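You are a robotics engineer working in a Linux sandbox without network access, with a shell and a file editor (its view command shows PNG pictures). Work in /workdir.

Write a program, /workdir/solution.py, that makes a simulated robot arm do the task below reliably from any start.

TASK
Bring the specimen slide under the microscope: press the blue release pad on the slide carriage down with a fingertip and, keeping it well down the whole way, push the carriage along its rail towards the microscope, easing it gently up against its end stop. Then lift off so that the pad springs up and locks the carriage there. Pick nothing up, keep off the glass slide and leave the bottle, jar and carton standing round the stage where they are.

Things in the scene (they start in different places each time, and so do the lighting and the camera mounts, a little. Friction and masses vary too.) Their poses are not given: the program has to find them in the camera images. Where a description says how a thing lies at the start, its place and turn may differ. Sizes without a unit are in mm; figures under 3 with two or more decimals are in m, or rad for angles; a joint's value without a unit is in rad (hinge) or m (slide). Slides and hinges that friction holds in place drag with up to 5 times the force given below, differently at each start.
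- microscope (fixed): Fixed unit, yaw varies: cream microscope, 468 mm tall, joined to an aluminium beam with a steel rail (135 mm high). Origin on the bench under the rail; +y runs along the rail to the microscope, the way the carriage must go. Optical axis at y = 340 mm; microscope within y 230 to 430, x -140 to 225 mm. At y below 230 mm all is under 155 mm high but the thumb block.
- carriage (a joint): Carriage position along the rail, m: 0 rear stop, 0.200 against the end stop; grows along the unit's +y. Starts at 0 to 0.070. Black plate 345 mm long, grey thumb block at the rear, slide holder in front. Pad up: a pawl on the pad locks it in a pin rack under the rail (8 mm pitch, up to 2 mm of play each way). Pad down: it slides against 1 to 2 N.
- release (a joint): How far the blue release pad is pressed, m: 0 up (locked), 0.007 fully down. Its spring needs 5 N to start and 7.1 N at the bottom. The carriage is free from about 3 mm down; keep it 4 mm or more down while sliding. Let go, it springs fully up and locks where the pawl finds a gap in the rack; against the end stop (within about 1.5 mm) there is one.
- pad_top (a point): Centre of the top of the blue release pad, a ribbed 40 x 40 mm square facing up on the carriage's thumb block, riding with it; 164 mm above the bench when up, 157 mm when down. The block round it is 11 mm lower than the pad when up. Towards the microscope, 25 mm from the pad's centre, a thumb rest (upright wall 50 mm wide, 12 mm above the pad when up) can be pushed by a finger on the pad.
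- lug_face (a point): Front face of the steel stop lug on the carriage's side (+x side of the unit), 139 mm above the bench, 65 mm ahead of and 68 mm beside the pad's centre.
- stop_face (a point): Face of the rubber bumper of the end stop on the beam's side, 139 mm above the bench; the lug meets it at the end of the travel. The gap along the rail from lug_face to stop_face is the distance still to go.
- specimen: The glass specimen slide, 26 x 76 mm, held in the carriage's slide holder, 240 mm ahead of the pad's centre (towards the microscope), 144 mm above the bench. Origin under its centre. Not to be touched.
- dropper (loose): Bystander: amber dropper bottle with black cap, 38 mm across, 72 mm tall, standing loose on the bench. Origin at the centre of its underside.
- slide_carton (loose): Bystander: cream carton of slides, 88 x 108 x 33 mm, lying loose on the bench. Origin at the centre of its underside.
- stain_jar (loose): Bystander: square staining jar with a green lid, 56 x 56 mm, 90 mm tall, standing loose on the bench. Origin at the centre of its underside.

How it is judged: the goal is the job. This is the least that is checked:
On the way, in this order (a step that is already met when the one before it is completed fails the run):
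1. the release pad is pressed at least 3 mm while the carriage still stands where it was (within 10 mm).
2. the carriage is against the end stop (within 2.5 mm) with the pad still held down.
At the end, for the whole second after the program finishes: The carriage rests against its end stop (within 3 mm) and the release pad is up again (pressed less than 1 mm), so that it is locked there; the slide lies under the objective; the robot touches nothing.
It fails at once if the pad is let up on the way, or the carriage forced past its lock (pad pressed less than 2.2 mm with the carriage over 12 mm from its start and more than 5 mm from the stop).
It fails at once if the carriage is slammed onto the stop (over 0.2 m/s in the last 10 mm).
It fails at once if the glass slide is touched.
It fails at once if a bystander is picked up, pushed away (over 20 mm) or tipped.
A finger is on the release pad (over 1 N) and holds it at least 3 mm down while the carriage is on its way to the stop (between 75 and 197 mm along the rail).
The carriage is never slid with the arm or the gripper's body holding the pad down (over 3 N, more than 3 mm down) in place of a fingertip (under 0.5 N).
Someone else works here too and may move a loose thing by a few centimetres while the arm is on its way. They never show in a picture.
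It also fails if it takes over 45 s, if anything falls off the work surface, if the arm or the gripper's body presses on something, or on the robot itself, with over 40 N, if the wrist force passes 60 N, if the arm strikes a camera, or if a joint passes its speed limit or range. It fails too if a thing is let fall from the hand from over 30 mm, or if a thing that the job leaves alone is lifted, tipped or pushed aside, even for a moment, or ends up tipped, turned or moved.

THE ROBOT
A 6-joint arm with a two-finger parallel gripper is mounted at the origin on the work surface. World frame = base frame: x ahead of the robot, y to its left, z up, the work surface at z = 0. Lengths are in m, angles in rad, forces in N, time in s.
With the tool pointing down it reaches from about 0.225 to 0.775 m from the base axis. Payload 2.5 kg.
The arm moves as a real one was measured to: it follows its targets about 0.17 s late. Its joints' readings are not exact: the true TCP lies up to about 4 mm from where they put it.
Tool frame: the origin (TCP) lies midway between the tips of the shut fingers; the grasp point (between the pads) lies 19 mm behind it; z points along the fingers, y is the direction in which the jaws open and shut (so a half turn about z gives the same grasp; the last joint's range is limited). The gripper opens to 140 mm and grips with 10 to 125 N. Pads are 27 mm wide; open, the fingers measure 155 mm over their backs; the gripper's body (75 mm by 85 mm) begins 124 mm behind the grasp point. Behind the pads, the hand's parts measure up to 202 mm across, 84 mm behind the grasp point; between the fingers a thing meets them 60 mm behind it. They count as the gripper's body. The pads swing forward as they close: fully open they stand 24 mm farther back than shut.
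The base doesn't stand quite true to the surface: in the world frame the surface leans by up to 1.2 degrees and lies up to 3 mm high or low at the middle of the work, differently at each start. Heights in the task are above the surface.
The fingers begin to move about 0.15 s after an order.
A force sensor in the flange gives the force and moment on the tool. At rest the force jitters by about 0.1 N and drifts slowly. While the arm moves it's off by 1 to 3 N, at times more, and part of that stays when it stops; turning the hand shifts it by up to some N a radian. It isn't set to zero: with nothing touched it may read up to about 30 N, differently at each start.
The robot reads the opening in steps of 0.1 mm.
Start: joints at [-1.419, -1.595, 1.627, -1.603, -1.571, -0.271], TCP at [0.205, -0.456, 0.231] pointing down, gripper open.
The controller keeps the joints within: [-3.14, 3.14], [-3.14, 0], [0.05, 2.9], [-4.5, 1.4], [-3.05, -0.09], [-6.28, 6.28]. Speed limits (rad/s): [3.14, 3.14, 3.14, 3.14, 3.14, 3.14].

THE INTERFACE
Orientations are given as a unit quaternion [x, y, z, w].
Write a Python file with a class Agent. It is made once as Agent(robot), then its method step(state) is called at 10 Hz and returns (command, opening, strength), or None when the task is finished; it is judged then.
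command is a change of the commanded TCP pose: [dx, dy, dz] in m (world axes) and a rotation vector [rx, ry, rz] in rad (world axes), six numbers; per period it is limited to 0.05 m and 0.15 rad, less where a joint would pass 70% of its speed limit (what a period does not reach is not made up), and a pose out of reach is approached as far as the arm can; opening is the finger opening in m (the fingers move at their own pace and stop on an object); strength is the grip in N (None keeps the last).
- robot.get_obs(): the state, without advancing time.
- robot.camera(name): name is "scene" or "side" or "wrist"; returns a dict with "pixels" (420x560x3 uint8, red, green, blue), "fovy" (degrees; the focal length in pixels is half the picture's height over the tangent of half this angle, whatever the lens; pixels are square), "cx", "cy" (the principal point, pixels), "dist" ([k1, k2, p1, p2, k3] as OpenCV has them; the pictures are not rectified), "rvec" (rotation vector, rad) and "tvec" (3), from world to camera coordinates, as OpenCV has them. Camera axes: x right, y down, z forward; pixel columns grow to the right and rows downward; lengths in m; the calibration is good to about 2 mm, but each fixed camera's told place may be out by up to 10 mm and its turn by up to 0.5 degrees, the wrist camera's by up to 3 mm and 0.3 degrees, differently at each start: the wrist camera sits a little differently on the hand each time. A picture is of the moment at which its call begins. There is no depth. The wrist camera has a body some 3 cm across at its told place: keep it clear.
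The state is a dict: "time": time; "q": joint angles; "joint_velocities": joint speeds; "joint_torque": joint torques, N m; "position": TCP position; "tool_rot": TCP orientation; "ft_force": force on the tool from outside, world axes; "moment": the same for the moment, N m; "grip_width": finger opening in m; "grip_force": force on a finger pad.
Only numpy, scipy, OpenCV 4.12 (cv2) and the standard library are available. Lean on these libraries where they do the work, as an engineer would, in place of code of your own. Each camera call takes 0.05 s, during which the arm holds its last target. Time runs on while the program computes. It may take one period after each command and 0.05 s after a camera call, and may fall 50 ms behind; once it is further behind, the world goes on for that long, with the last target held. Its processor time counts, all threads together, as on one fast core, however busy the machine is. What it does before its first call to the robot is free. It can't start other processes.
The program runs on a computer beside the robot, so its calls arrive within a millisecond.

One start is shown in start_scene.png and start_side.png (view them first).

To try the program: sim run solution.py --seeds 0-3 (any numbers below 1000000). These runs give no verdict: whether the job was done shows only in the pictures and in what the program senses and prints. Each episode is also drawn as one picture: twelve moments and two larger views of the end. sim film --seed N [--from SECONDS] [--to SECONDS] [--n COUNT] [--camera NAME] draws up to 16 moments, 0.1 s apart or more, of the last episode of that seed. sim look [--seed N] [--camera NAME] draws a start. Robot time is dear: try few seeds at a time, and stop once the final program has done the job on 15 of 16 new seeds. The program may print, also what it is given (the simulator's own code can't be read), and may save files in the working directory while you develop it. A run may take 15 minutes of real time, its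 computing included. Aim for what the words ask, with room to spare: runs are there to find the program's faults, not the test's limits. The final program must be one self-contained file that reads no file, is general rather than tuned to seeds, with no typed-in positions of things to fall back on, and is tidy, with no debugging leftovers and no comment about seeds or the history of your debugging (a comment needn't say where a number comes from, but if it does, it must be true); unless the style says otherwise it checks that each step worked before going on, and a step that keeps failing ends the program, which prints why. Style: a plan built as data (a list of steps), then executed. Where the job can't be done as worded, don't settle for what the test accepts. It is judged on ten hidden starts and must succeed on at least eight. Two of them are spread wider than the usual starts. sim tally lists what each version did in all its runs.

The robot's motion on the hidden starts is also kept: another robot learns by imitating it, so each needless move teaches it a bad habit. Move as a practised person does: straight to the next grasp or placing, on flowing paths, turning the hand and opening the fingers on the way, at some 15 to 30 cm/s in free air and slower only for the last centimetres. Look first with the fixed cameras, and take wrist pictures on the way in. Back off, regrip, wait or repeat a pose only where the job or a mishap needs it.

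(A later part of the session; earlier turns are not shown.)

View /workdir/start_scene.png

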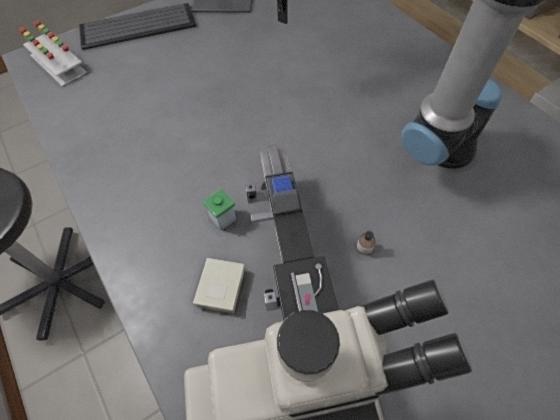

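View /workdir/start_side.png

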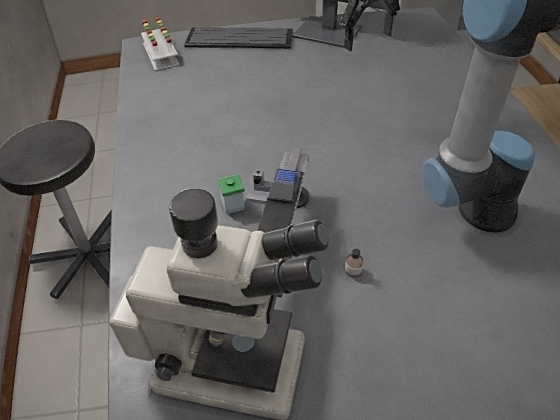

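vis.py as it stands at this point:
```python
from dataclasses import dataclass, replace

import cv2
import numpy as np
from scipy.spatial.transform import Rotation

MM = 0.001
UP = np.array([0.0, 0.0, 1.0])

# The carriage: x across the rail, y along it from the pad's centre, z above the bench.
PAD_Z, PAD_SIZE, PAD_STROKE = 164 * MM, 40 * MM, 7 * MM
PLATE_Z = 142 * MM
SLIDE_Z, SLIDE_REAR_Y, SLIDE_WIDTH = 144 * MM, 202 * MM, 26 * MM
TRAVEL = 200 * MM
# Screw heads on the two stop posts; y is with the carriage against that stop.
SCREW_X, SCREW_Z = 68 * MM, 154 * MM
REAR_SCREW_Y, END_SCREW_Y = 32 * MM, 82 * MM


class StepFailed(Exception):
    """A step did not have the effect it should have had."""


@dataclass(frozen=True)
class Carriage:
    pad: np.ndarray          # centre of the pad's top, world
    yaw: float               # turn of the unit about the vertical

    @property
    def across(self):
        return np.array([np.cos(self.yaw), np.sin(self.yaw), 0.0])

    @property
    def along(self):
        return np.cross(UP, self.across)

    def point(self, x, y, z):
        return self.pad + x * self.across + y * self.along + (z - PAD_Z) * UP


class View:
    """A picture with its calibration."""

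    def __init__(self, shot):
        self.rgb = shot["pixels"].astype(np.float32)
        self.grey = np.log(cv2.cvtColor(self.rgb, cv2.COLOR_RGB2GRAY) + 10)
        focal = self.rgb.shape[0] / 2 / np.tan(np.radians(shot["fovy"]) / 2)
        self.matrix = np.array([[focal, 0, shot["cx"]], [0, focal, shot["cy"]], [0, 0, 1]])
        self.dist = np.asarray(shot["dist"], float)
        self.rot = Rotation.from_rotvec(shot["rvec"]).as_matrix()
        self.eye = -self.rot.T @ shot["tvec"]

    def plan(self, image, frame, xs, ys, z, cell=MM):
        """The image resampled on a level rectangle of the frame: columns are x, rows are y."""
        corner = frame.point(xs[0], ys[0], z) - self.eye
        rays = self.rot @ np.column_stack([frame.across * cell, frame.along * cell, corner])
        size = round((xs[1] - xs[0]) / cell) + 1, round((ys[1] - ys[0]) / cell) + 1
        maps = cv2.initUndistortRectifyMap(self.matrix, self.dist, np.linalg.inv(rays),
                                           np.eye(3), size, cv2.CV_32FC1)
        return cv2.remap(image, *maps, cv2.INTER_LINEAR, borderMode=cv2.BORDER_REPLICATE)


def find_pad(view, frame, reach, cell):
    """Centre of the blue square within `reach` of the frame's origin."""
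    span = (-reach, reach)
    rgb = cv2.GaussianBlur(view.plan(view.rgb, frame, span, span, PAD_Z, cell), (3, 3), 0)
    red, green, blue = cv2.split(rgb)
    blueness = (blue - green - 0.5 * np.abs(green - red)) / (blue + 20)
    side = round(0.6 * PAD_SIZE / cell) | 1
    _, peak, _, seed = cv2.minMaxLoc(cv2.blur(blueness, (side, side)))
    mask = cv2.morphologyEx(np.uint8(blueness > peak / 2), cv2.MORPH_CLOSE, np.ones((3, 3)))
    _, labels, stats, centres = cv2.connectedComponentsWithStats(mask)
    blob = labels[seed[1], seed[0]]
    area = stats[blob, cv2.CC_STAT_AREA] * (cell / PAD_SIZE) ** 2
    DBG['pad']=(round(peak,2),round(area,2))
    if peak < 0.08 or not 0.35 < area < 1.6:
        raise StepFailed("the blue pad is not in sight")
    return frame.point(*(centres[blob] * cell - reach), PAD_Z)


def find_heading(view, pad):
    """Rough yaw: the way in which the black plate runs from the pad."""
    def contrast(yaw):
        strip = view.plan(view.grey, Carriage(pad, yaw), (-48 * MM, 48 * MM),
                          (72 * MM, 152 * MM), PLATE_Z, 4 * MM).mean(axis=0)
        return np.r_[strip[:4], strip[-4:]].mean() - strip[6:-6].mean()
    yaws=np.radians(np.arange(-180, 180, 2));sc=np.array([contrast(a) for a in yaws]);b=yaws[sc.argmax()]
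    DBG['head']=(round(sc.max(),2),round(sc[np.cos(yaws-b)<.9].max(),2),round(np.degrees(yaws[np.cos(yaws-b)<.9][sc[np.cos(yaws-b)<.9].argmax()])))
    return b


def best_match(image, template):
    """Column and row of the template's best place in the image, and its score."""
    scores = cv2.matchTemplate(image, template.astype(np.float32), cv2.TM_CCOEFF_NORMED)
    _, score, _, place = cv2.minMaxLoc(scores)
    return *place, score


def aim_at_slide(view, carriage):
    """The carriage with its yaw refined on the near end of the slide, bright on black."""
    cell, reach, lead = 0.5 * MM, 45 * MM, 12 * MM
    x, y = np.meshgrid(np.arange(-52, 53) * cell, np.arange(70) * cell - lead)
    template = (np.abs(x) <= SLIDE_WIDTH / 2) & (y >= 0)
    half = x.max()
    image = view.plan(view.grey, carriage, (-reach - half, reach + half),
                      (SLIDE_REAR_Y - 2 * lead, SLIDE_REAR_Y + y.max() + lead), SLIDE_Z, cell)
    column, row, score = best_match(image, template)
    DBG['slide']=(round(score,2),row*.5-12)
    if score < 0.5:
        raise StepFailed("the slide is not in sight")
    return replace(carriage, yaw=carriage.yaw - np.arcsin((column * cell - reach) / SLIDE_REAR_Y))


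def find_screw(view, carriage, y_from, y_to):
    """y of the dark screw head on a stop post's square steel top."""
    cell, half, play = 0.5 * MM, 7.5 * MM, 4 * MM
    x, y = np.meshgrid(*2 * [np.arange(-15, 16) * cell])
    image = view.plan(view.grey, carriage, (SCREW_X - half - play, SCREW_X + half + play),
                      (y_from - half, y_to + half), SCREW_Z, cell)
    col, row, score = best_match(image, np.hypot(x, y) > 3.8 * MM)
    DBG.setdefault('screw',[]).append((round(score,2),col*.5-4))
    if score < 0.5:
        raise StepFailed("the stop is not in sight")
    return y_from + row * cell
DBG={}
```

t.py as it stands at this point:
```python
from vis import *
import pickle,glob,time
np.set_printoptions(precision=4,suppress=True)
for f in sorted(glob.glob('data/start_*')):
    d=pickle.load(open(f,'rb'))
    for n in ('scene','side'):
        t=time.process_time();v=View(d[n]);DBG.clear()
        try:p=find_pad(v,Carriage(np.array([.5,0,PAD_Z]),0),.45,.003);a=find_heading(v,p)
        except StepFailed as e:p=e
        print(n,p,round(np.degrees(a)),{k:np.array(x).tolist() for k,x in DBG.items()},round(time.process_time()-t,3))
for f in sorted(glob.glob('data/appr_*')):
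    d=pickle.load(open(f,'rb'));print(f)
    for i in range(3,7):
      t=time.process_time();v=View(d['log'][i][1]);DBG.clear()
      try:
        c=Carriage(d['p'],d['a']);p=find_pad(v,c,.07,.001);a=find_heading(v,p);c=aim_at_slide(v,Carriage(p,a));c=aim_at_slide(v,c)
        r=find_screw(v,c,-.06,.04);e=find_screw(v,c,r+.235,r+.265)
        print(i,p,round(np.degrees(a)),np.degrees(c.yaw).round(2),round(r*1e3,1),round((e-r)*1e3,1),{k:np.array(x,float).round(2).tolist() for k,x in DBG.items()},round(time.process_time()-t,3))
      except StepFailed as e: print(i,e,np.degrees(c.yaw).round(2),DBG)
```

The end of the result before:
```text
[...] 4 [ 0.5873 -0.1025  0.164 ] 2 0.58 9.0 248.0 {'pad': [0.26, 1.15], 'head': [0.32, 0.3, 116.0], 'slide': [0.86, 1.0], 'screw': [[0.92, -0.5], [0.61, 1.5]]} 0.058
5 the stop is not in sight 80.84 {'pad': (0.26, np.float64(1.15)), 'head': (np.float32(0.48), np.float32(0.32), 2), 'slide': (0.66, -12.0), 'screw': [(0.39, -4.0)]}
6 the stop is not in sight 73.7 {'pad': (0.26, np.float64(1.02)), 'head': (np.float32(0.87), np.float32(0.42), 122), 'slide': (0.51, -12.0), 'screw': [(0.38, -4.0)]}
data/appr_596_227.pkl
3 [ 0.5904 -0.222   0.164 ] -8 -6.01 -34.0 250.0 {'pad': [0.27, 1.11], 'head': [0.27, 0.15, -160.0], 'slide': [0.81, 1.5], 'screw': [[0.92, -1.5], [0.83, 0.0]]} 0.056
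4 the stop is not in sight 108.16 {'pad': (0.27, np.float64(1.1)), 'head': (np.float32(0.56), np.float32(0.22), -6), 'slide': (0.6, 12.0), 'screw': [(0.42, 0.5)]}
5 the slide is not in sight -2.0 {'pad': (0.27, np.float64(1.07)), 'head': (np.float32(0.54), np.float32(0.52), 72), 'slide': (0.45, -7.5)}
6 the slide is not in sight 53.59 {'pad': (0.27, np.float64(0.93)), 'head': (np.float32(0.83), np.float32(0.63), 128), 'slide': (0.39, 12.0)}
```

```bash
cd /workdir; python3 - <<'E'
s=open('vis.py').read()
a=s.index('def find_heading');b=s.index('def best_match')
s=s[:a]+'''def find_heading(view, pad):
    """Rough yaw: the direction in which the long edges of rail and plate run past the pad."""
    def sharpness(yaw):
        strip = view.plan(view.grey, Carriage(pad, yaw), (-45 * MM, 45 * MM),
                          (-90 * MM, 165 * MM), PLATE_Z, 3 * MM)
        return np.abs(np.clip(np.diff(strip), -0.15, 0.15).mean(axis=0)).sum()
    yaws=np.radians(np.arange(-80, 81, 2));sc=np.array([sharpness(a) for a in yaws]);b=yaws[sc.argmax()]
    o=np.cos(yaws-b)<.97
    DBG['head']=(round(sc.max(),2),round(sc[o].max(),2),round(np.degrees(yaws[o][sc[o].argmax()])))
    return b


'''+s[b:]
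open('vis.py','w').write(s)
E
sed -i "s/a=find_heading(v,p);c=aim/a=d['a'];c=aim/; s/{k:np.array(x).tolist()/{k:np.array(x,float).round(2).tolist()/" t.py; OMP_NUM_THREADS=1 python3 t.py
```

```text
scene [ 0.5179 -0.1006  0.164 ] 12 {'pad': [0.3, 1.19], 'head': [1.01, 0.46, -78.0]} 0.048
side [ 0.5144 -0.1084  0.164 ] 12 {'pad': [0.27, 1.08], 'head': [1.02, 0.4, -6.0]} 0.042
scene [ 0.5262 -0.1572  0.164 ] 2 {'pad': [0.3, 1.13], 'head': [0.96, 0.39, 18.0]} 0.04
side [ 0.5395 -0.1558  0.164 ] -8 {'pad': [0.26, 0.86], 'head': [0.57, 0.42, 12.0]} 0.038
scene [ 0.5957 -0.1031  0.164 ] 0 {'pad': [0.3, 1.13], 'head': [0.8, 0.37, -66.0]} 0.036
side [ 0.588  -0.1091  0.164 ] -6 {'pad': [0.26, 0.98], 'head': [0.45, 0.3, 10.0]} 0.036
scene [ 0.4101 -0.2383  0.164 ] -24 {'pad': [0.27, 1.14], 'head': [0.56, 0.39, -40.0]} 0.037
side [ 0.4184 -0.2256  0.164 ] -22 {'pad': [0.25, 0.91], 'head': [0.71, 0.55, -4.0]} 0.037
scene [ 0.5926 -0.2265  0.164 ] -6 {'pad': [0.27, 1.19], 'head': [0.88, 0.44, -68.0]} 0.039
side [ 0.5894 -0.2187  0.164 ] -6 {'pad': [0.25, 0.92], 'head': [0.77, 0.47, -38.0]} 0.037
scene [ 0.4684 -0.1211  0.164 ] -16 {'pad': [0.25, 1.15], 'head': [0.76, 0.46, 0.0]} 0.037
side [ 0.4765 -0.1167  0.164 ] -16 {'pad': [0.22, 0.97], 'head': [0.75, 0.47, -32.0]} 0.039
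scene [ 0.5315 -0.0667  0.164 ] -10 {'pad': [0.31, 1.2], 'head': [0.62, 0.43, -64.0]} 0.04
side [ 0.5404 -0.0709  0.164 ] -10 {'pad': [0.26, 0.98], 'head': [0.66, 0.33, 80.0]} 0.035
scene [ 0.6473 -0.0875  0.164 ] 24 {'pad': [0.28, 1.2], 'head': [0.87, 0.52, 52.0]} 0.035
side [ 0.6429 -0.0861  0.164 ] 24 {'pad': [0.26, 1.08], 'head': [0.87, 0.45, 40.0]} 0.036
scene [ 0.544 -0.205  0.164] -6 {'pad': [0.18, 1.02], 'head': [0.74, 0.44, -54.0]} 0.038
side [ 0.529  -0.2202  0.164 ] -6 {'pad': [0.18, 0.86], 'head': [0.63, 0.4, -22.0]} 0.037
scene [ 0.6045 -0.0414  0.164 ] 32 {'pad': [0.28, 1.24], 'head': [0.95, 0.55, 80.0]} 0.038
side [ 0.6159 -0.0254  0.164 ] 32 {'pad': [0.24, 1.06], 'head': [0.84, 0.43, -54.0]} 0.037
scene [ 0.4764 -0.1171  0.164 ] -14 {'pad': [0.27, 1.17], 'head': [0.73, 0.33, -66.0]} 0.037
side [ 0.4748 -0.1127  0.164 ] -14 {'pad': [0.22, 0.94], 'head': [0.56, 0.28, -30.0]} 0.037
scene [ 0.4793 -0.186   0.164 ] -16 {'pad': [0.28, 1.12], 'head': [0.73, 0.47, 0.0]} 0.039
side [ 0.4903 -0.1889  0.164 ] -18 {'pad': [0.21, 0.85], 'head': [0.62, 0.34, 0.0]} 0.038
data/appr_409_236.pkl
3 [ 0.4198 -0.2272  0.164 ] -20 -19.15 -25.5 254.0 {'pad': [0.26, 1.15], 'slide': [0.84, 5.5], 'screw': [[0.93, -0.5], [0.67, 1.5]]} 0.011
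4 [ 0.4197 -0.2269  0.164 ] -20 -19.01 -26.5 254.5 {'pad': [0.26, 1.14], 'slide': [0.81, 4.0], 'screw': [[0.94, -0.5], [0.83, 2.0]]} 0.008
5 [ 0.4197 -0.2276  0.164 ] -20 -18.87 -26.0 254.0 {'pad': [0.27, 1.1], 'slide': [0.8, 4.5], 'screw': [[0.94, -1.0], [0.82, 2.0]]} 0.008
6 [ 0.4198 -0.2273  0.164 ] -20 -18.87 -26.5 253.5 {'pad': [0.27, 1.11], 'slide': [0.81, 4.0], 'screw': [[0.93, -1.0], [0.83, 2.0]]} 0.008
data/appr_469_120.pkl
3 the stop is not in sight -15.28 {'pad': (0.26, np.float64(1.12)), 'slide': (0.91, 2.5), 'screw': [(0.91, 0.0), (0.49, -1.5)]}
4 [ 0.4758 -0.1109  0.164 ] -15 -15.14 -10.0 249.5 {'pad': [0.25, 1.1], 'slide': [0.9, 2.0], 'screw': [[0.92, 0.0], [0.65, 1.0]]} 0.008
5 [ 0.4759 -0.1108  0.164 ] -15 -15.14 -10.5 250.0 {'pad': [0.25, 1.1], 'slide': [0.9, 1.5], 'screw': [[0.93, -0.5], [0.82, 1.0]]} 0.008
6 [ 0.4767 -0.1106  0.164 ] -15 -14.86 -11.5 250.0 {'pad': [0.25, 1.05], 'slide': [0.89, 0.5], 'screw': [[0.9, -1.5], [0.82, 1.5]]} 0.008
data/appr_516_99.pkl
3 the stop is not in sight 11.99 {'pad': (0.25, np.float64(1.16)), 'slide': (0.88, 1.0), 'screw': [(0.85, 0.0), (0.19, -4.0)]}
4 the stop is not in sight 12.28 {'pad': (0.25, np.float64(1.16)), 'slide': (0.87, 0.0), 'screw': [(0.86, -0.5), (0.47, 2.5)]}
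5 [ 0.5113 -0.1022  0.164 ] 11 12.56 23.5 251.0 {'pad': [0.25, 1.15], 'slide': [0.88, 0.0], 'screw': [[0.89, -1.5], [0.69, 0.0]]} 0.008
6 [ 0.5141 -0.0994  0.164 ] 11 13.55 20.5 249.0 {'pad': [0.25, 0.95], 'slide': [0.87, -2.5], 'screw': [[0.89, -4.0], [0.54, 0.0]]} 0.008
data/appr_526_156.pkl
3 [ 0.5222 -0.1695  0.164 ] 3 2.43 -10.5 251.5 {'pad': [0.27, 1.1], 'slide': [0.71, 1.5], 'screw': [[0.88, -0.5], [0.71, 0.0]]} 0.008
4 [ 0.5223 -0.1692  0.164 ] 3 2.43 -11.0 251.0 {'pad': [0.28, 1.11], 'slide': [0.8, 0.5], 'screw': [[0.9, -1.0], [0.89, 0.0]]} 0.008
5 [ 0.5224 -0.169   0.164 ] 3 2.72 -11.5 251.0 {'pad': [0.28, 1.08], 'slide': [0.81, 0.0], 'screw': [[0.92, -1.5], [0.85, 0.5]]} 0.008
6 [ 0.5252 -0.1687  0.164 ] 3 3.57 -12.5 250.5 {'pad': [0.28, 0.95], 'slide': [0.83, 0.0], 'screw': [[0.87, -4.0], [0.84, 1.0]]} 0.008
data/appr_594_101.pkl
3 the stop is not in sight 0.13 {'pad': (0.26, np.float64(1.22)), 'slide': (0.88, 1.0), 'screw': [(0.88, 0.0), (0.1, -2.5)]}
4 [ 0.5873 -0.1025  0.164 ] -1 0.56 9.0 248.0 {'pad': [0.26, 1.15], 'slide': [0.86, 1.0], 'screw': [[0.92, -0.5], [0.61, 1.5]]} 0.008
5 [ 0.5872 -0.1024  0.164 ] -1 0.7 8.5 250.0 {'pad': [0.26, 1.15], 'slide': [0.83, 0.5], 'screw': [[0.92, -0.5], [0.82, 2.0]]} 0.008
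6 [ 0.5898 -0.1001  0.164 ] -1 1.41 5.5 249.5 {'pad': [0.26, 1.02], 'slide': [0.84, -1.5], 'screw': [[0.9, -3.0], [0.83, 2.0]]} 0.008
data/appr_596_227.pkl
3 [ 0.5904 -0.222   0.164 ] -2 -5.97 -34.0 250.0 {'pad': [0.27, 1.11], 'slide': [0.82, 1.5], 'screw': [[0.92, -1.5], [0.83, 0.0]]} 0.008
4 [ 0.5911 -0.2211  0.164 ] -2 -5.69 -34.5 249.5 {'pad': [0.27, 1.1], 'slide': [0.75, 1.0], 'screw': [[0.92, -1.5], [0.84, 0.0]]} 0.008
5 [ 0.5916 -0.2209  0.164 ] -2 -5.41 -34.5 249.5 {'pad': [0.27, 1.07], 'slide': [0.67, 1.0], 'screw': [[0.93, -2.0], [0.86, 0.5]]} 0.008
6 [ 0.594 -0.219  0.164] -2 -4.7 -37.0 248.5 {'pad': [0.27, 0.93], 'slide': [0.57, -1.5], 'screw': [[0.87, -4.0], [0.85, 1.0]]} 0.008
```

```bash
cd /workdir; cp vis.py probe3.py; cat >> probe3.py <<'E'
import pickle
class Agent:
    def __init__(s, r): s.r=r; s.g=s.run();s.L=[];s.tag='reach'
    def step(s, st):
        s.st=st; return next(s.g,None)
    def go(s,q,rv=np.zeros(3)):
        s.L.append((s.tag,s.st,s.cur.copy()));d=q-s.cur;s.cur=q;return np.r_[d,rv],0.0,60
    def run(s):
        v=View(s.r.camera('scene'));p=find_pad(v,Carriage(np.array([.5,0,PAD_Z]),0),.45,.003);c=Carriage(p,find_heading(v,p));best=c
        p0=s.st['position'].copy();R=Rotation.from_quat(s.st['tool_rot']).as_matrix();y0=np.arctan2(R[1,0],R[0,0]);s.cur=p0;cy=y0;N=28;seen=False
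        for i in range(1,N+1):
            if not seen and np.linalg.norm((s.st['position']-c.pad)[:2])<.075:
                v=View(s.r.camera('wrist'));best=aim_at_slide(v,Carriage(find_pad(v,c,.07,.001),c.yaw));r=find_screw(v,best,-.06,.04);seen=True;print(best,r,DBG)
            c=Carriage(c.pad+.4*(best.pad-c.pad),c.yaw+.4*(best.yaw-c.yaw))
            p3=c.point(0,.006,PAD_Z+.012);p2=p3+[0,0,.15];p1=p0+(p2-p0)*.4+[0,0,.04]
            t=min(i/N,1);u=t*t*(3-2*t);q=(1-u)**3*p0+3*u*(1-u)**2*p1+3*u*u*(1-u)*p2+u**3*p3
            t=min(i/N/.7,1);y=y0+(c.yaw-y0)*t*t*(3-2*t)
            yield s.go(q,UP*(y-cy));cy=y
        c=best
        for i in range(3): yield s.go(s.cur)
        f0=s.st['ft_force'].copy();s.tag='press';F=lambda:s.st['ft_force']-f0
        while F()[2]<10 and s.cur[2]>.14: yield s.go(s.cur-UP*(.001 if s.cur[2]>.163 else .0005))
        s.tag='hold'
        for i in range(6): yield s.go(s.cur)
        pics=[s.r.camera('wrist')]
        s.tag='slide';togo=TRAVEL-(REAR_SCREW_Y-r);print('togo',togo)
        while F()@c.along>-22 and (y:=(s.cur-c.pad)@c.along-.006)<togo+.02:
            yield s.go(s.cur+c.along*(.005 if y<togo-.008 else .001)+UP*np.clip((F()[2]-15)*.00001,-.0003,.0003))
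        s.tag='hold'
        for i in range(4): yield s.go(s.cur)
        pics.append(s.r.camera('wrist'));s.tag='lift'
        for i in range(16): yield s.go(s.cur+UP*(.001 if i<10 else .015)-c.along*(.002 if i>10 else 0))
        for i in range(3): yield s.go(s.cur)
        pics.append(s.r.camera('wrist'))
        pickle.dump((s.L,pics,c.pad,c.yaw,f0,togo),open(f'/workdir/data/dyn_{int(p[0]*1e3)}.pkl','wb'))
        B=np.array([c.across,c.along,UP])
        for t,st,q in s.L[N:]: print(t,round(st['time'],2),(B@(q-c.pad)*1e3).round(1),(B@(st['position']-q)*1e3).round(2),(B@(st['ft_force']-f0)).round(1),round(st['grip_width'],4))
E
sim run probe3.py --seeds 3
```

```text
seed 3: ran (17.05 s)
  peaks (forces smoothed over 0.04 s; joint_speed as a share of its limit): {'wrist_N': 47.69, 'joint_speed': 0.23}
  printed:
    Carriage(pad=array([ 0.51057836, -0.10288073,  0.164     ]), yaw=np.float64(0.2119147602916575)) 0.024500000000000008 {'pad': (0.25, np.float64(1.15)), 'head': (np.float32(1.01), np.float32(0.46), -78), 'slide': (0.87, 0.5), 'screw': [(0.9, 0.0)]}
    togo 0.1925
    reach 2.9 [ 0.1  6.  12. ] [-0.18 -0.17  5.33] [-0.3 -0.2 -0.3] 0.0
    reach 3.0 [ 0.1  6.  12. ] [-0.06 -0.05  1.97] [-0.9 -0.1 -0.5] 0.0
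    reach 3.1 [ 0.1  6.  12. ] [-0.04  0.01  0.59] [-0.6 -0.4 -0.1] 0.0
    press 3.2 [ 0.1  6.  12. ] [-0.02  0.01  0.18] [0. 0. 0.] 0.0
    press 3.3 [ 0.1  6.  11. ] [ 0.   -0.01  0.98] [-0.2 -0.4  0. ] 0.0
    press 3.4 [ 0.1  6.  10. ] [ 0.01 -0.01  1.39] [-0.5 -0.4 -0.3] 0.0
    press 3.5 [0.1 6.  9. ] [ 0.   -0.    1.51] [-0.6 -0.4 -0.1] 0.0
    press 3.6 [0.1 6.  8. ] [ 0.   -0.    1.56] [-0.9  0.1  0.1] 0.0
    press 3.7 [0.1 6.  7. ] [ 0.   -0.    1.57] [-1.2 -0.1 -0.3] 0.0
    press 3.8 [0.1 6.  6. ] [-0.    0.    1.57] [-0.6  0.2 -0. ] 0.0
    press 3.9 [0.1 6.  5. ] [ 0.   -0.    1.58] [-0.7  0.3  0.3] 0.0
    press 4.0 [0.1 6.  4. ] [ 0.   -0.    1.57] [-0.3  0.5  0.3] 0.0
    press 4.1 [0.1 6.  3. ] [ 0.   -0.    1.58] [-1.1  0.6  0.6] 0.0
    press 4.2 [0.1 6.  2. ] [0.   0.   1.57] [-0.2  0.1  0.5] 0.0
    press 4.3 [0.1 6.  1. ] [0.   0.   1.57] [-0.5  0.4  0.7] 0.0
    press 4.4 [0.1 6.  0. ] [0.   0.   1.57] [-1.  -0.   0.8] 0.0
    press 4.5 [ 0.1  6.  -1. ] [-0.   -0.    1.57] [-1.4  0.1  0.7] 0.0
    press 4.6 [ 0.1  6.  -1.5] [-0.01 -0.    1.11] [-0.9 -0.4  0.9] 0.0
    press 4.7 [ 0.1  6.  -2. ] [-0.01  0.01  0.88] [-1.   0.7  1. ] 0.0
    press 4.8 [ 0.1  6.  -2.5] [-0.    0.    0.81] [-1.1  0.4  0.2] 0.0
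    press 4.9 [ 0.1  6.  -3. ] [-0.   0.   0.8] [-1.4  0.6  0.5] 0.0
    press 5.0 [ 0.1  6.  -3.5] [ 0.05 -0.03  0.9 ] [-2.4  1.3  4. ] 0.0
    press 5.1 [ 0.1  6.  -4. ] [ 0.08 -0.05  1.08] [-2.   1.1  5.1] 0.0
    press 5.2 [ 0.1  6.  -4.5] [ 0.09 -0.05  1.11] [-2.   1.2  4.6] 0.0
    press 5.3 [ 0.1  6.  -5. ] [ 0.1  -0.05  1.12] [-2.1  1.6  4.7] 0.0
    press 5.4 [ 0.1  6.  -5.5] [ 0.11 -0.05  1.14] [-1.9  1.4  5.3] 0.0
    press 5.5 [ 0.1  6.  -6. ] [ 0.11 -0.05  1.15] [-2.   1.2  5. ] 0.0
    press 5.6 [ 0.1  6.  -6.5] [ 0.13 -0.06  1.16] [-1.7  1.1  5.4] 0.0
    press 5.7 [ 0.1  6.  -7. ] [ 0.13 -0.06  1.18] [-1.5  1.5  5.6] 0.0
    press 5.8 [ 0.1  6.  -7.5] [ 0.14 -0.06  1.18] [-1.1  1.1  5.8] 0.0
    press 5.9 [ 0.1  6.  -8. ] [ 0.15 -0.05  1.2 ] [-1.7  1.6  5.9] 0.0
    press 6.0 [ 0.1  6.  -8.5] [ 0.16 -0.06  1.21] [-1.9  1.5  5.9] 0.0
    press 6.1 [ 0.1  6.  -9. ] [ 0.17 -0.06  1.22] [-1.4  1.5  6.2] 0.0
    press 6.2 [ 0.1  6.  -9.5] [ 0.17 -0.07  1.24] [-1.3  1.5  6.8] 0.0
    press 6.3 [  0.1   6.  -10. ] [ 0.18 -0.07  1.24] [-1.5  1.3  7.2] 0.0
    press 6.4 [  0.1   6.  -10.5] [ 0.19 -0.06  1.26] [-1.2  1.8  6.9] 0.0
    hold 6.5 [  0.1   6.  -11. ] [ 0.2  -0.07  1.28] [-1.7  2.4 10.1] 0.0
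    hold 6.6 [  0.1   6.  -11. ] [ 0.3  -0.14  1.18] [-3.9  3.5 15.3] 0.0
    hold 6.7 [  0.1   6.  -11. ] [ 0.33 -0.15  1.14] [-4.4  3.7 16.9] 0.0
    hold 6.8 [  0.1   6.  -11. ] [ 0.34 -0.16  1.13] [-4.7  3.4 17.1] 0.0
    hold 6.9 [  0.1   6.  -11. ] [ 0.34 -0.15  1.13] [-4.6  3.6 16.9] 0.0
    hold 7.0 [  0.1   6.  -11. ] [ 0.34 -0.16  1.13] [-4.4  3.7 17.3] 0.0
    slide 7.1 [  0.1   6.  -11. ] [ 0.34 -0.16  1.13] [-4.8  4.2 17.3] 0.0
    slide 7.25 [  0.1  11.  -11. ] [ 0.34 -4.88  1.12] [-3.9  0.3 15.5] 0.0
    slide 7.35 [  0.1  16.  -11. ] [ 0.28 -7.99  1.12] [-4.1 -5.6 11.9] 0.0
    slide 7.45 [  0.1  21.  -11. ] [ 0.27 -8.79  1.15] [-4.4 -5.2 12.1] 0.0
    slide 7.55 [  0.1  26.  -11. ] [ 0.25 -9.03  1.18] [-3.9 -5.8 11.7] 0.0
    slide 7.65 [  0.1  31.  -11.1] [ 0.23 -9.1   1.2 ] [-4.5 -5.9 13.2] 0.0
    slide 7.75 [  0.1  36.  -11.1] [ 0.22 -9.14  1.21] [-5.3 -5.4 13.1] 0.0
    slide 7.85 [  0.1  41.  -11.1] [ 0.2  -9.15  1.22] [-5.8 -6.1 14.1] 0.0
    slide 7.95 [  0.1  46.  -11.1] [ 0.18 -9.17  1.22] [-6.1 -5.4 14.7] 0.0
    slide 8.05 [  0.1  51.  -11.1] [ 0.16 -9.17  1.22] [-6.3 -6.  15. ] 0.0
    slide 8.15 [  0.1  56.  -11.1] [ 0.14 -9.18  1.21] [-6.7 -5.7 14.6] 0.0
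    slide 8.25 [  0.1  61.  -11.1] [ 0.12 -9.18  1.22] [-7.1 -5.2 14.9] 0.0
    slide 8.35 [  0.1  66.  -11.1] [ 0.1  -9.18  1.22] [-7.1 -5.9 15.8] 0.0
    slide 8.45 [  0.1  71.  -11.1] [ 0.08 -9.18  1.21] [-8.2 -5.6 15.7] 0.0
    slide 8.55 [  0.1  76.  -11.1] [ 0.06 -9.17  1.19] [-8.1 -5.9 15.6] 0.0
    slide 8.65 [  0.1  81.  -11.1] [ 0.04 -9.17  1.19] [-8.  -5.3 16.7] 0.0
    slide 8.75 [  0.1  86.  -11.1] [ 0.01 -9.16  1.18] [-9.  -4.9 16.4] 0.0
    slide 8.85 [  0.1  91.  -11.1] [-0.01 -9.16  1.16] [-9.3 -5.6 16.6] 0.0
    slide 8.95 [  0.1  96.  -11.1] [-0.04 -9.16  1.15] [-9.3 -5.4 17.2] 0.0
    slide 9.05 [ 1.00e-01  1.01e+02 -1.10e+01] [-0.06 -9.14  1.13] [-9.8 -4.8 16.3] 0.0
    slide 9.15 [ 1.00e-01  1.06e+02 -1.10e+01] [-0.09 -9.14  1.12] [-10.3  -6.1  17.3] 0.0
    slide 9.25 [ 1.00e-01  1.11e+02 -1.10e+01] [-0.11 -9.13  1.1 ] [-11.   -5.5  17.9] 0.0
    slide 9.35 [ 1.00e-01  1.16e+02 -1.10e+01] [-0.14 -9.12  1.08] [-11.5  -5.2  17.3] 0.0
    slide 9.45 [ 1.00e-01  1.21e+02 -1.09e+01] [-0.16 -9.1   1.05] [-11.6  -6.1  18. ] 0.0
    slide 9.55 [ 1.00e-01  1.26e+02 -1.09e+01] [-0.19 -9.09  1.04] [-11.4  -5.8  18.2] 0.0
    slide 9.65 [ 1.00e-01  1.31e+02 -1.09e+01] [-0.21 -9.08  1.01] [-11.7  -5.8  17.1] 0.0
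    slide 9.75 [ 1.00e-01  1.36e+02 -1.09e+01] [-0.24 -9.06  0.99] [-11.3  -5.9  18.2] 0.0
    slide 9.85 [ 1.00e-01  1.41e+02 -1.08e+01] [-0.27 -9.05  0.97] [-12.1  -5.7  17.7] 0.0
    slide 9.95 [ 1.00e-01  1.46e+02 -1.08e+01] [-0.3  -9.04  0.95] [-12.1  -5.8  18.6] 0.0
    slide 10.05 [ 1.00e-01  1.51e+02 -1.08e+01] [-0.32 -9.02  0.92] [-12.6  -5.   17.2] 0.0
    slide 10.15 [ 1.00e-01  1.56e+02 -1.07e+01] [-0.35 -9.01  0.91] [-13.   -5.9  17.7] 0.0
    slide 10.25 [ 1.00e-01  1.61e+02 -1.07e+01] [-0.38 -8.99  0.88] [-13.5  -6.4  17.3] 0.0
    slide 10.35 [ 1.00e-01  1.66e+02 -1.07e+01] [-0.41 -8.98  0.87] [-14.1  -5.8  17.5] 0.0
    slide 10.45 [ 1.00e-01  1.71e+02 -1.07e+01] [-0.43 -8.97  0.85] [-14.7  -5.3  17.8] 0.0
    slide 10.55 [ 1.00e-01  1.76e+02 -1.06e+01] [-0.46 -8.95  0.83] [-14.   -5.2  18. ] 0.0
    slide 10.65 [ 1.00e-01  1.81e+02 -1.06e+01] [-0.48 -8.94  0.81] [-14.9  -5.4  16.9] 0.0
    slide 10.75 [ 1.00e-01  1.86e+02 -1.06e+01] [-0.51 -8.92  0.8 ] [-14.   -5.8  17.4] 0.0
    slide 10.85 [ 1.00e-01  1.91e+02 -1.06e+01] [-0.54 -8.91  0.79] [-14.4  -5.3  18.3] 0.0
    slide 10.95 [ 1.00e-01  1.92e+02 -1.05e+01] [-0.57 -5.2   0.76] [-15.1  -4.4  17.7] 0.0
    slide 11.05 [ 1.00e-01  1.93e+02 -1.05e+01] [-0.6  -3.39  0.75] [-15.   -5.2  18.2] 0.0
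    slide 11.15 [ 1.00e-01  1.94e+02 -1.05e+01] [-0.62 -2.8   0.72] [-14.6  -6.   17.8] 0.0
    slide 11.25 [ 1.00e-01  1.95e+02 -1.04e+01] [-0.62 -2.61  0.7 ] [-15.3  -5.1  17.4] 0.0
    slide 11.35 [ 1.00e-01  1.96e+02 -1.04e+01] [-0.63 -2.55  0.68] [-14.8  -5.   16.7] 0.0
    slide 11.45 [ 1.00e-01  1.97e+02 -1.04e+01] [-0.64 -2.53  0.68] [-15.1  -4.7  16.6] 0.0
    slide 11.55 [ 1.00e-01  1.98e+02 -1.04e+01] [-0.65 -2.52  0.66] [-15.   -5.5  16.3] 0.0
    slide 11.65 [ 1.00e-01  1.99e+02 -1.04e+01] [-0.65 -2.52  0.65] [-14.9  -5.2  16.5] 0.0
    slide 11.75 [ 1.00e-01  2.00e+02 -1.04e+01] [-0.67 -2.51  0.64] [-15.2  -5.5  15.9] 0.0
    slide 11.85 [ 1.00e-01  2.01e+02 -1.04e+01] [-0.67 -2.5   0.63] [-15.   -5.5  15.9] 0.0
    slide 11.95 [ 1.00e-01  2.02e+02 -1.03e+01] [-0.68 -2.5   0.63] [-14.2  -5.2  15.7] 0.0
    slide 12.05 [ 1.00e-01  2.03e+02 -1.03e+01] [-0.58 -2.72  0.65] [-11.5  -7.8  12.9] 0.0
    slide 12.15 [ 1.00e-01  2.04e+02 -1.04e+01] [-0.04 -2.77  0.72] [-5.7 -7.8  9.4] 0.0
    slide 12.25 [ 1.00e-01  2.05e+02 -1.04e+01] [ 0.25 -2.75  0.78] [-2.9 -7.9  8.2] 0.0
    slide 12.35 [ 1.00e-01  2.06e+02 -1.05e+01] [ 0.4  -2.74  0.85] [-1.8 -7.6  8.1] 0.0
    slide 12.45 [ 1.00e-01  2.07e+02 -1.06e+01] [ 0.49 -2.78  0.9 ] [-1.8 -8.3  8.6] 0.0
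    slide 12.55 [ 1.00e-01  2.08e+02 -1.06e+01] [ 0.54 -2.83  0.95] [-1.9 -8.2  8.8] 0.0
    slide 12.65 [ 1.00e-01  2.09e+02 -1.07e+01] [ 0.59 -2.89  1.  ] [-1.4 -8.7  8.8] 0.0
    slide 12.75 [ 1.00e-01  2.10e+02 -1.07e+01] [ 0.63 -2.94  1.04] [-1.7 -9.6  9.6] 0.0
    slide 12.85 [ 1.00e-01  2.11e+02 -1.08e+01] [ 0.66 -2.99  1.08] [-1.7 -9.3 10. ] 0.0
    slide 12.95 [ 1.00e-01  2.12e+02 -1.08e+01] [ 0.7  -3.04  1.11] [-1.1 -9.3 10. ] 0.0
    slide 13.05 [ 1.00e-01  2.13e+02 -1.09e+01] [ 0.72 -3.07  1.15] [-1.3 -9.4 10.6] 0.0
    slide 13.15 [ 1.00e-01  2.14e+02 -1.09e+01] [ 0.72 -3.69  1.18] [ -1.4 -16.2   9.5] 0.0
    slide 13.25 [ 1.00e-01  2.15e+02 -1.10e+01] [ 0.72 -4.41  1.23] [ -1.4 -21.9   9.2] -0.0
    hold 13.35 [ 1.00e-01  2.16e+02 -1.10e+01] [ 0.72 -5.14  1.27] [ -1.6 -27.5   8.9] -0.0
    hold 13.45 [ 1.00e-01  2.16e+02 -1.10e+01] [ 0.72 -4.92  1.26] [ -1.9 -31.9   8. ] -0.0
    hold 13.55 [ 1.00e-01  2.16e+02 -1.10e+01] [ 0.72 -4.86  1.26] [ -1.7 -33.7   8.2] -0.0
    hold 13.65 [ 1.00e-01  2.16e+02 -1.10e+01] [ 0.72 -4.83  1.25] [ -1.4 -34.1   7.8] -0.0
    lift 13.75 [ 1.00e-01  2.16e+02 -1.10e+01] [ 0.72 -4.82  1.26] [ -1.9 -34.6   8.2] -0.0
    lift 13.9 [ 1.00e-01  2.16e+02 -1.00e+01] [ 0.71 -4.81  0.29] [ -0.8 -34.6   4.9] -0.0
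    lift 14.0 [ 1.00e-01  2.16e+02 -9.00e+00] [ 0.6  -4.76 -0.58] [  3.5 -35.5  -5.9] -0.0
    lift 14.1 [ 1.00e-01  2.16e+02 -8.00e+00] [ 0.52 -4.75 -1.39] [  9.5 -36.6 -19.7] -0.0
    lift 14.2 [ 1.00e-01  2.16e+02 -7.00e+00] [ 0.39 -4.73 -1.93] [  9.8 -36.4 -22.3] -0.0
    lift 14.3 [ 1.00e-01  2.16e+02 -6.00e+00] [ 0.22 -4.69 -2.14] [  9.4 -36.8 -23.6] -0.0001
    lift 14.4 [ 1.00e-01  2.16e+02 -5.00e+00] [ 0.08 -4.65 -2.28] [  8.5 -37.1 -24.8] -0.0001
    lift 14.5 [ 1.00e-01  2.16e+02 -4.00e+00] [-0.04 -4.62 -2.38] [  7.8 -36.3 -25.3] -0.0001
    lift 14.6 [ 1.00e-01  2.16e+02 -3.00e+00] [-0.14 -4.59 -2.46] [  6.3 -36.1 -25.7] -0.0001
    lift 14.7 [ 1.00e-01  2.16e+02 -2.00e+00] [-0.24 -4.57 -2.53] [  5.9 -35.4 -25.8] -0.0001
    lift 14.8 [ 1.00e-01  2.16e+02 -1.00e+00] [-0.33 -4.54 -2.59] [  5.5 -35.9 -26.2] -0.0001
    lift 14.9 [1.00e-01 2.16e+02 1.40e+01] [ -0.57  -4.46 -15.61] [  4.8 -35.9 -33.9] -0.0001
    lift 15.0 [1.00e-01 2.14e+02 2.90e+01] [ -1.28  -2.4  -22.47] [ -0.4 -31.9 -30.1] -0.0001
    lift 15.1 [1.00e-01 2.12e+02 4.40e+01] [  0.07   2.21 -23.14] [-0.5  0.1  0.6] -0.0
    lift 15.2 [1.0e-01 2.1e+02 5.9e+01] [  0.25   2.88 -23.38] [-0.8 -0.   0.3] -0.0
    lift 15.3 [1.00e-01 2.08e+02 7.40e+01] [  0.28   3.02 -23.53] [-1.1 -0.5 -0.9] -0.0
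    lift 15.4 [1.00e-01 2.06e+02 8.90e+01] [  0.3    3.05 -23.57] [-0.1  0.6 -1.6] -0.0
    lift 15.5 [1.00e-01 2.06e+02 8.90e+01] [ 0.42  1.18 -9.71] [0.3 0.4 0.6] -0.0
    lift 15.6 [1.00e-01 2.06e+02 8.90e+01] [ 0.29  0.33 -3.07] [-0.5  0.9 -0.4] -0.0
seed 3 drawn, picture: /workdir/pics/film_19_3.png
1 run
```

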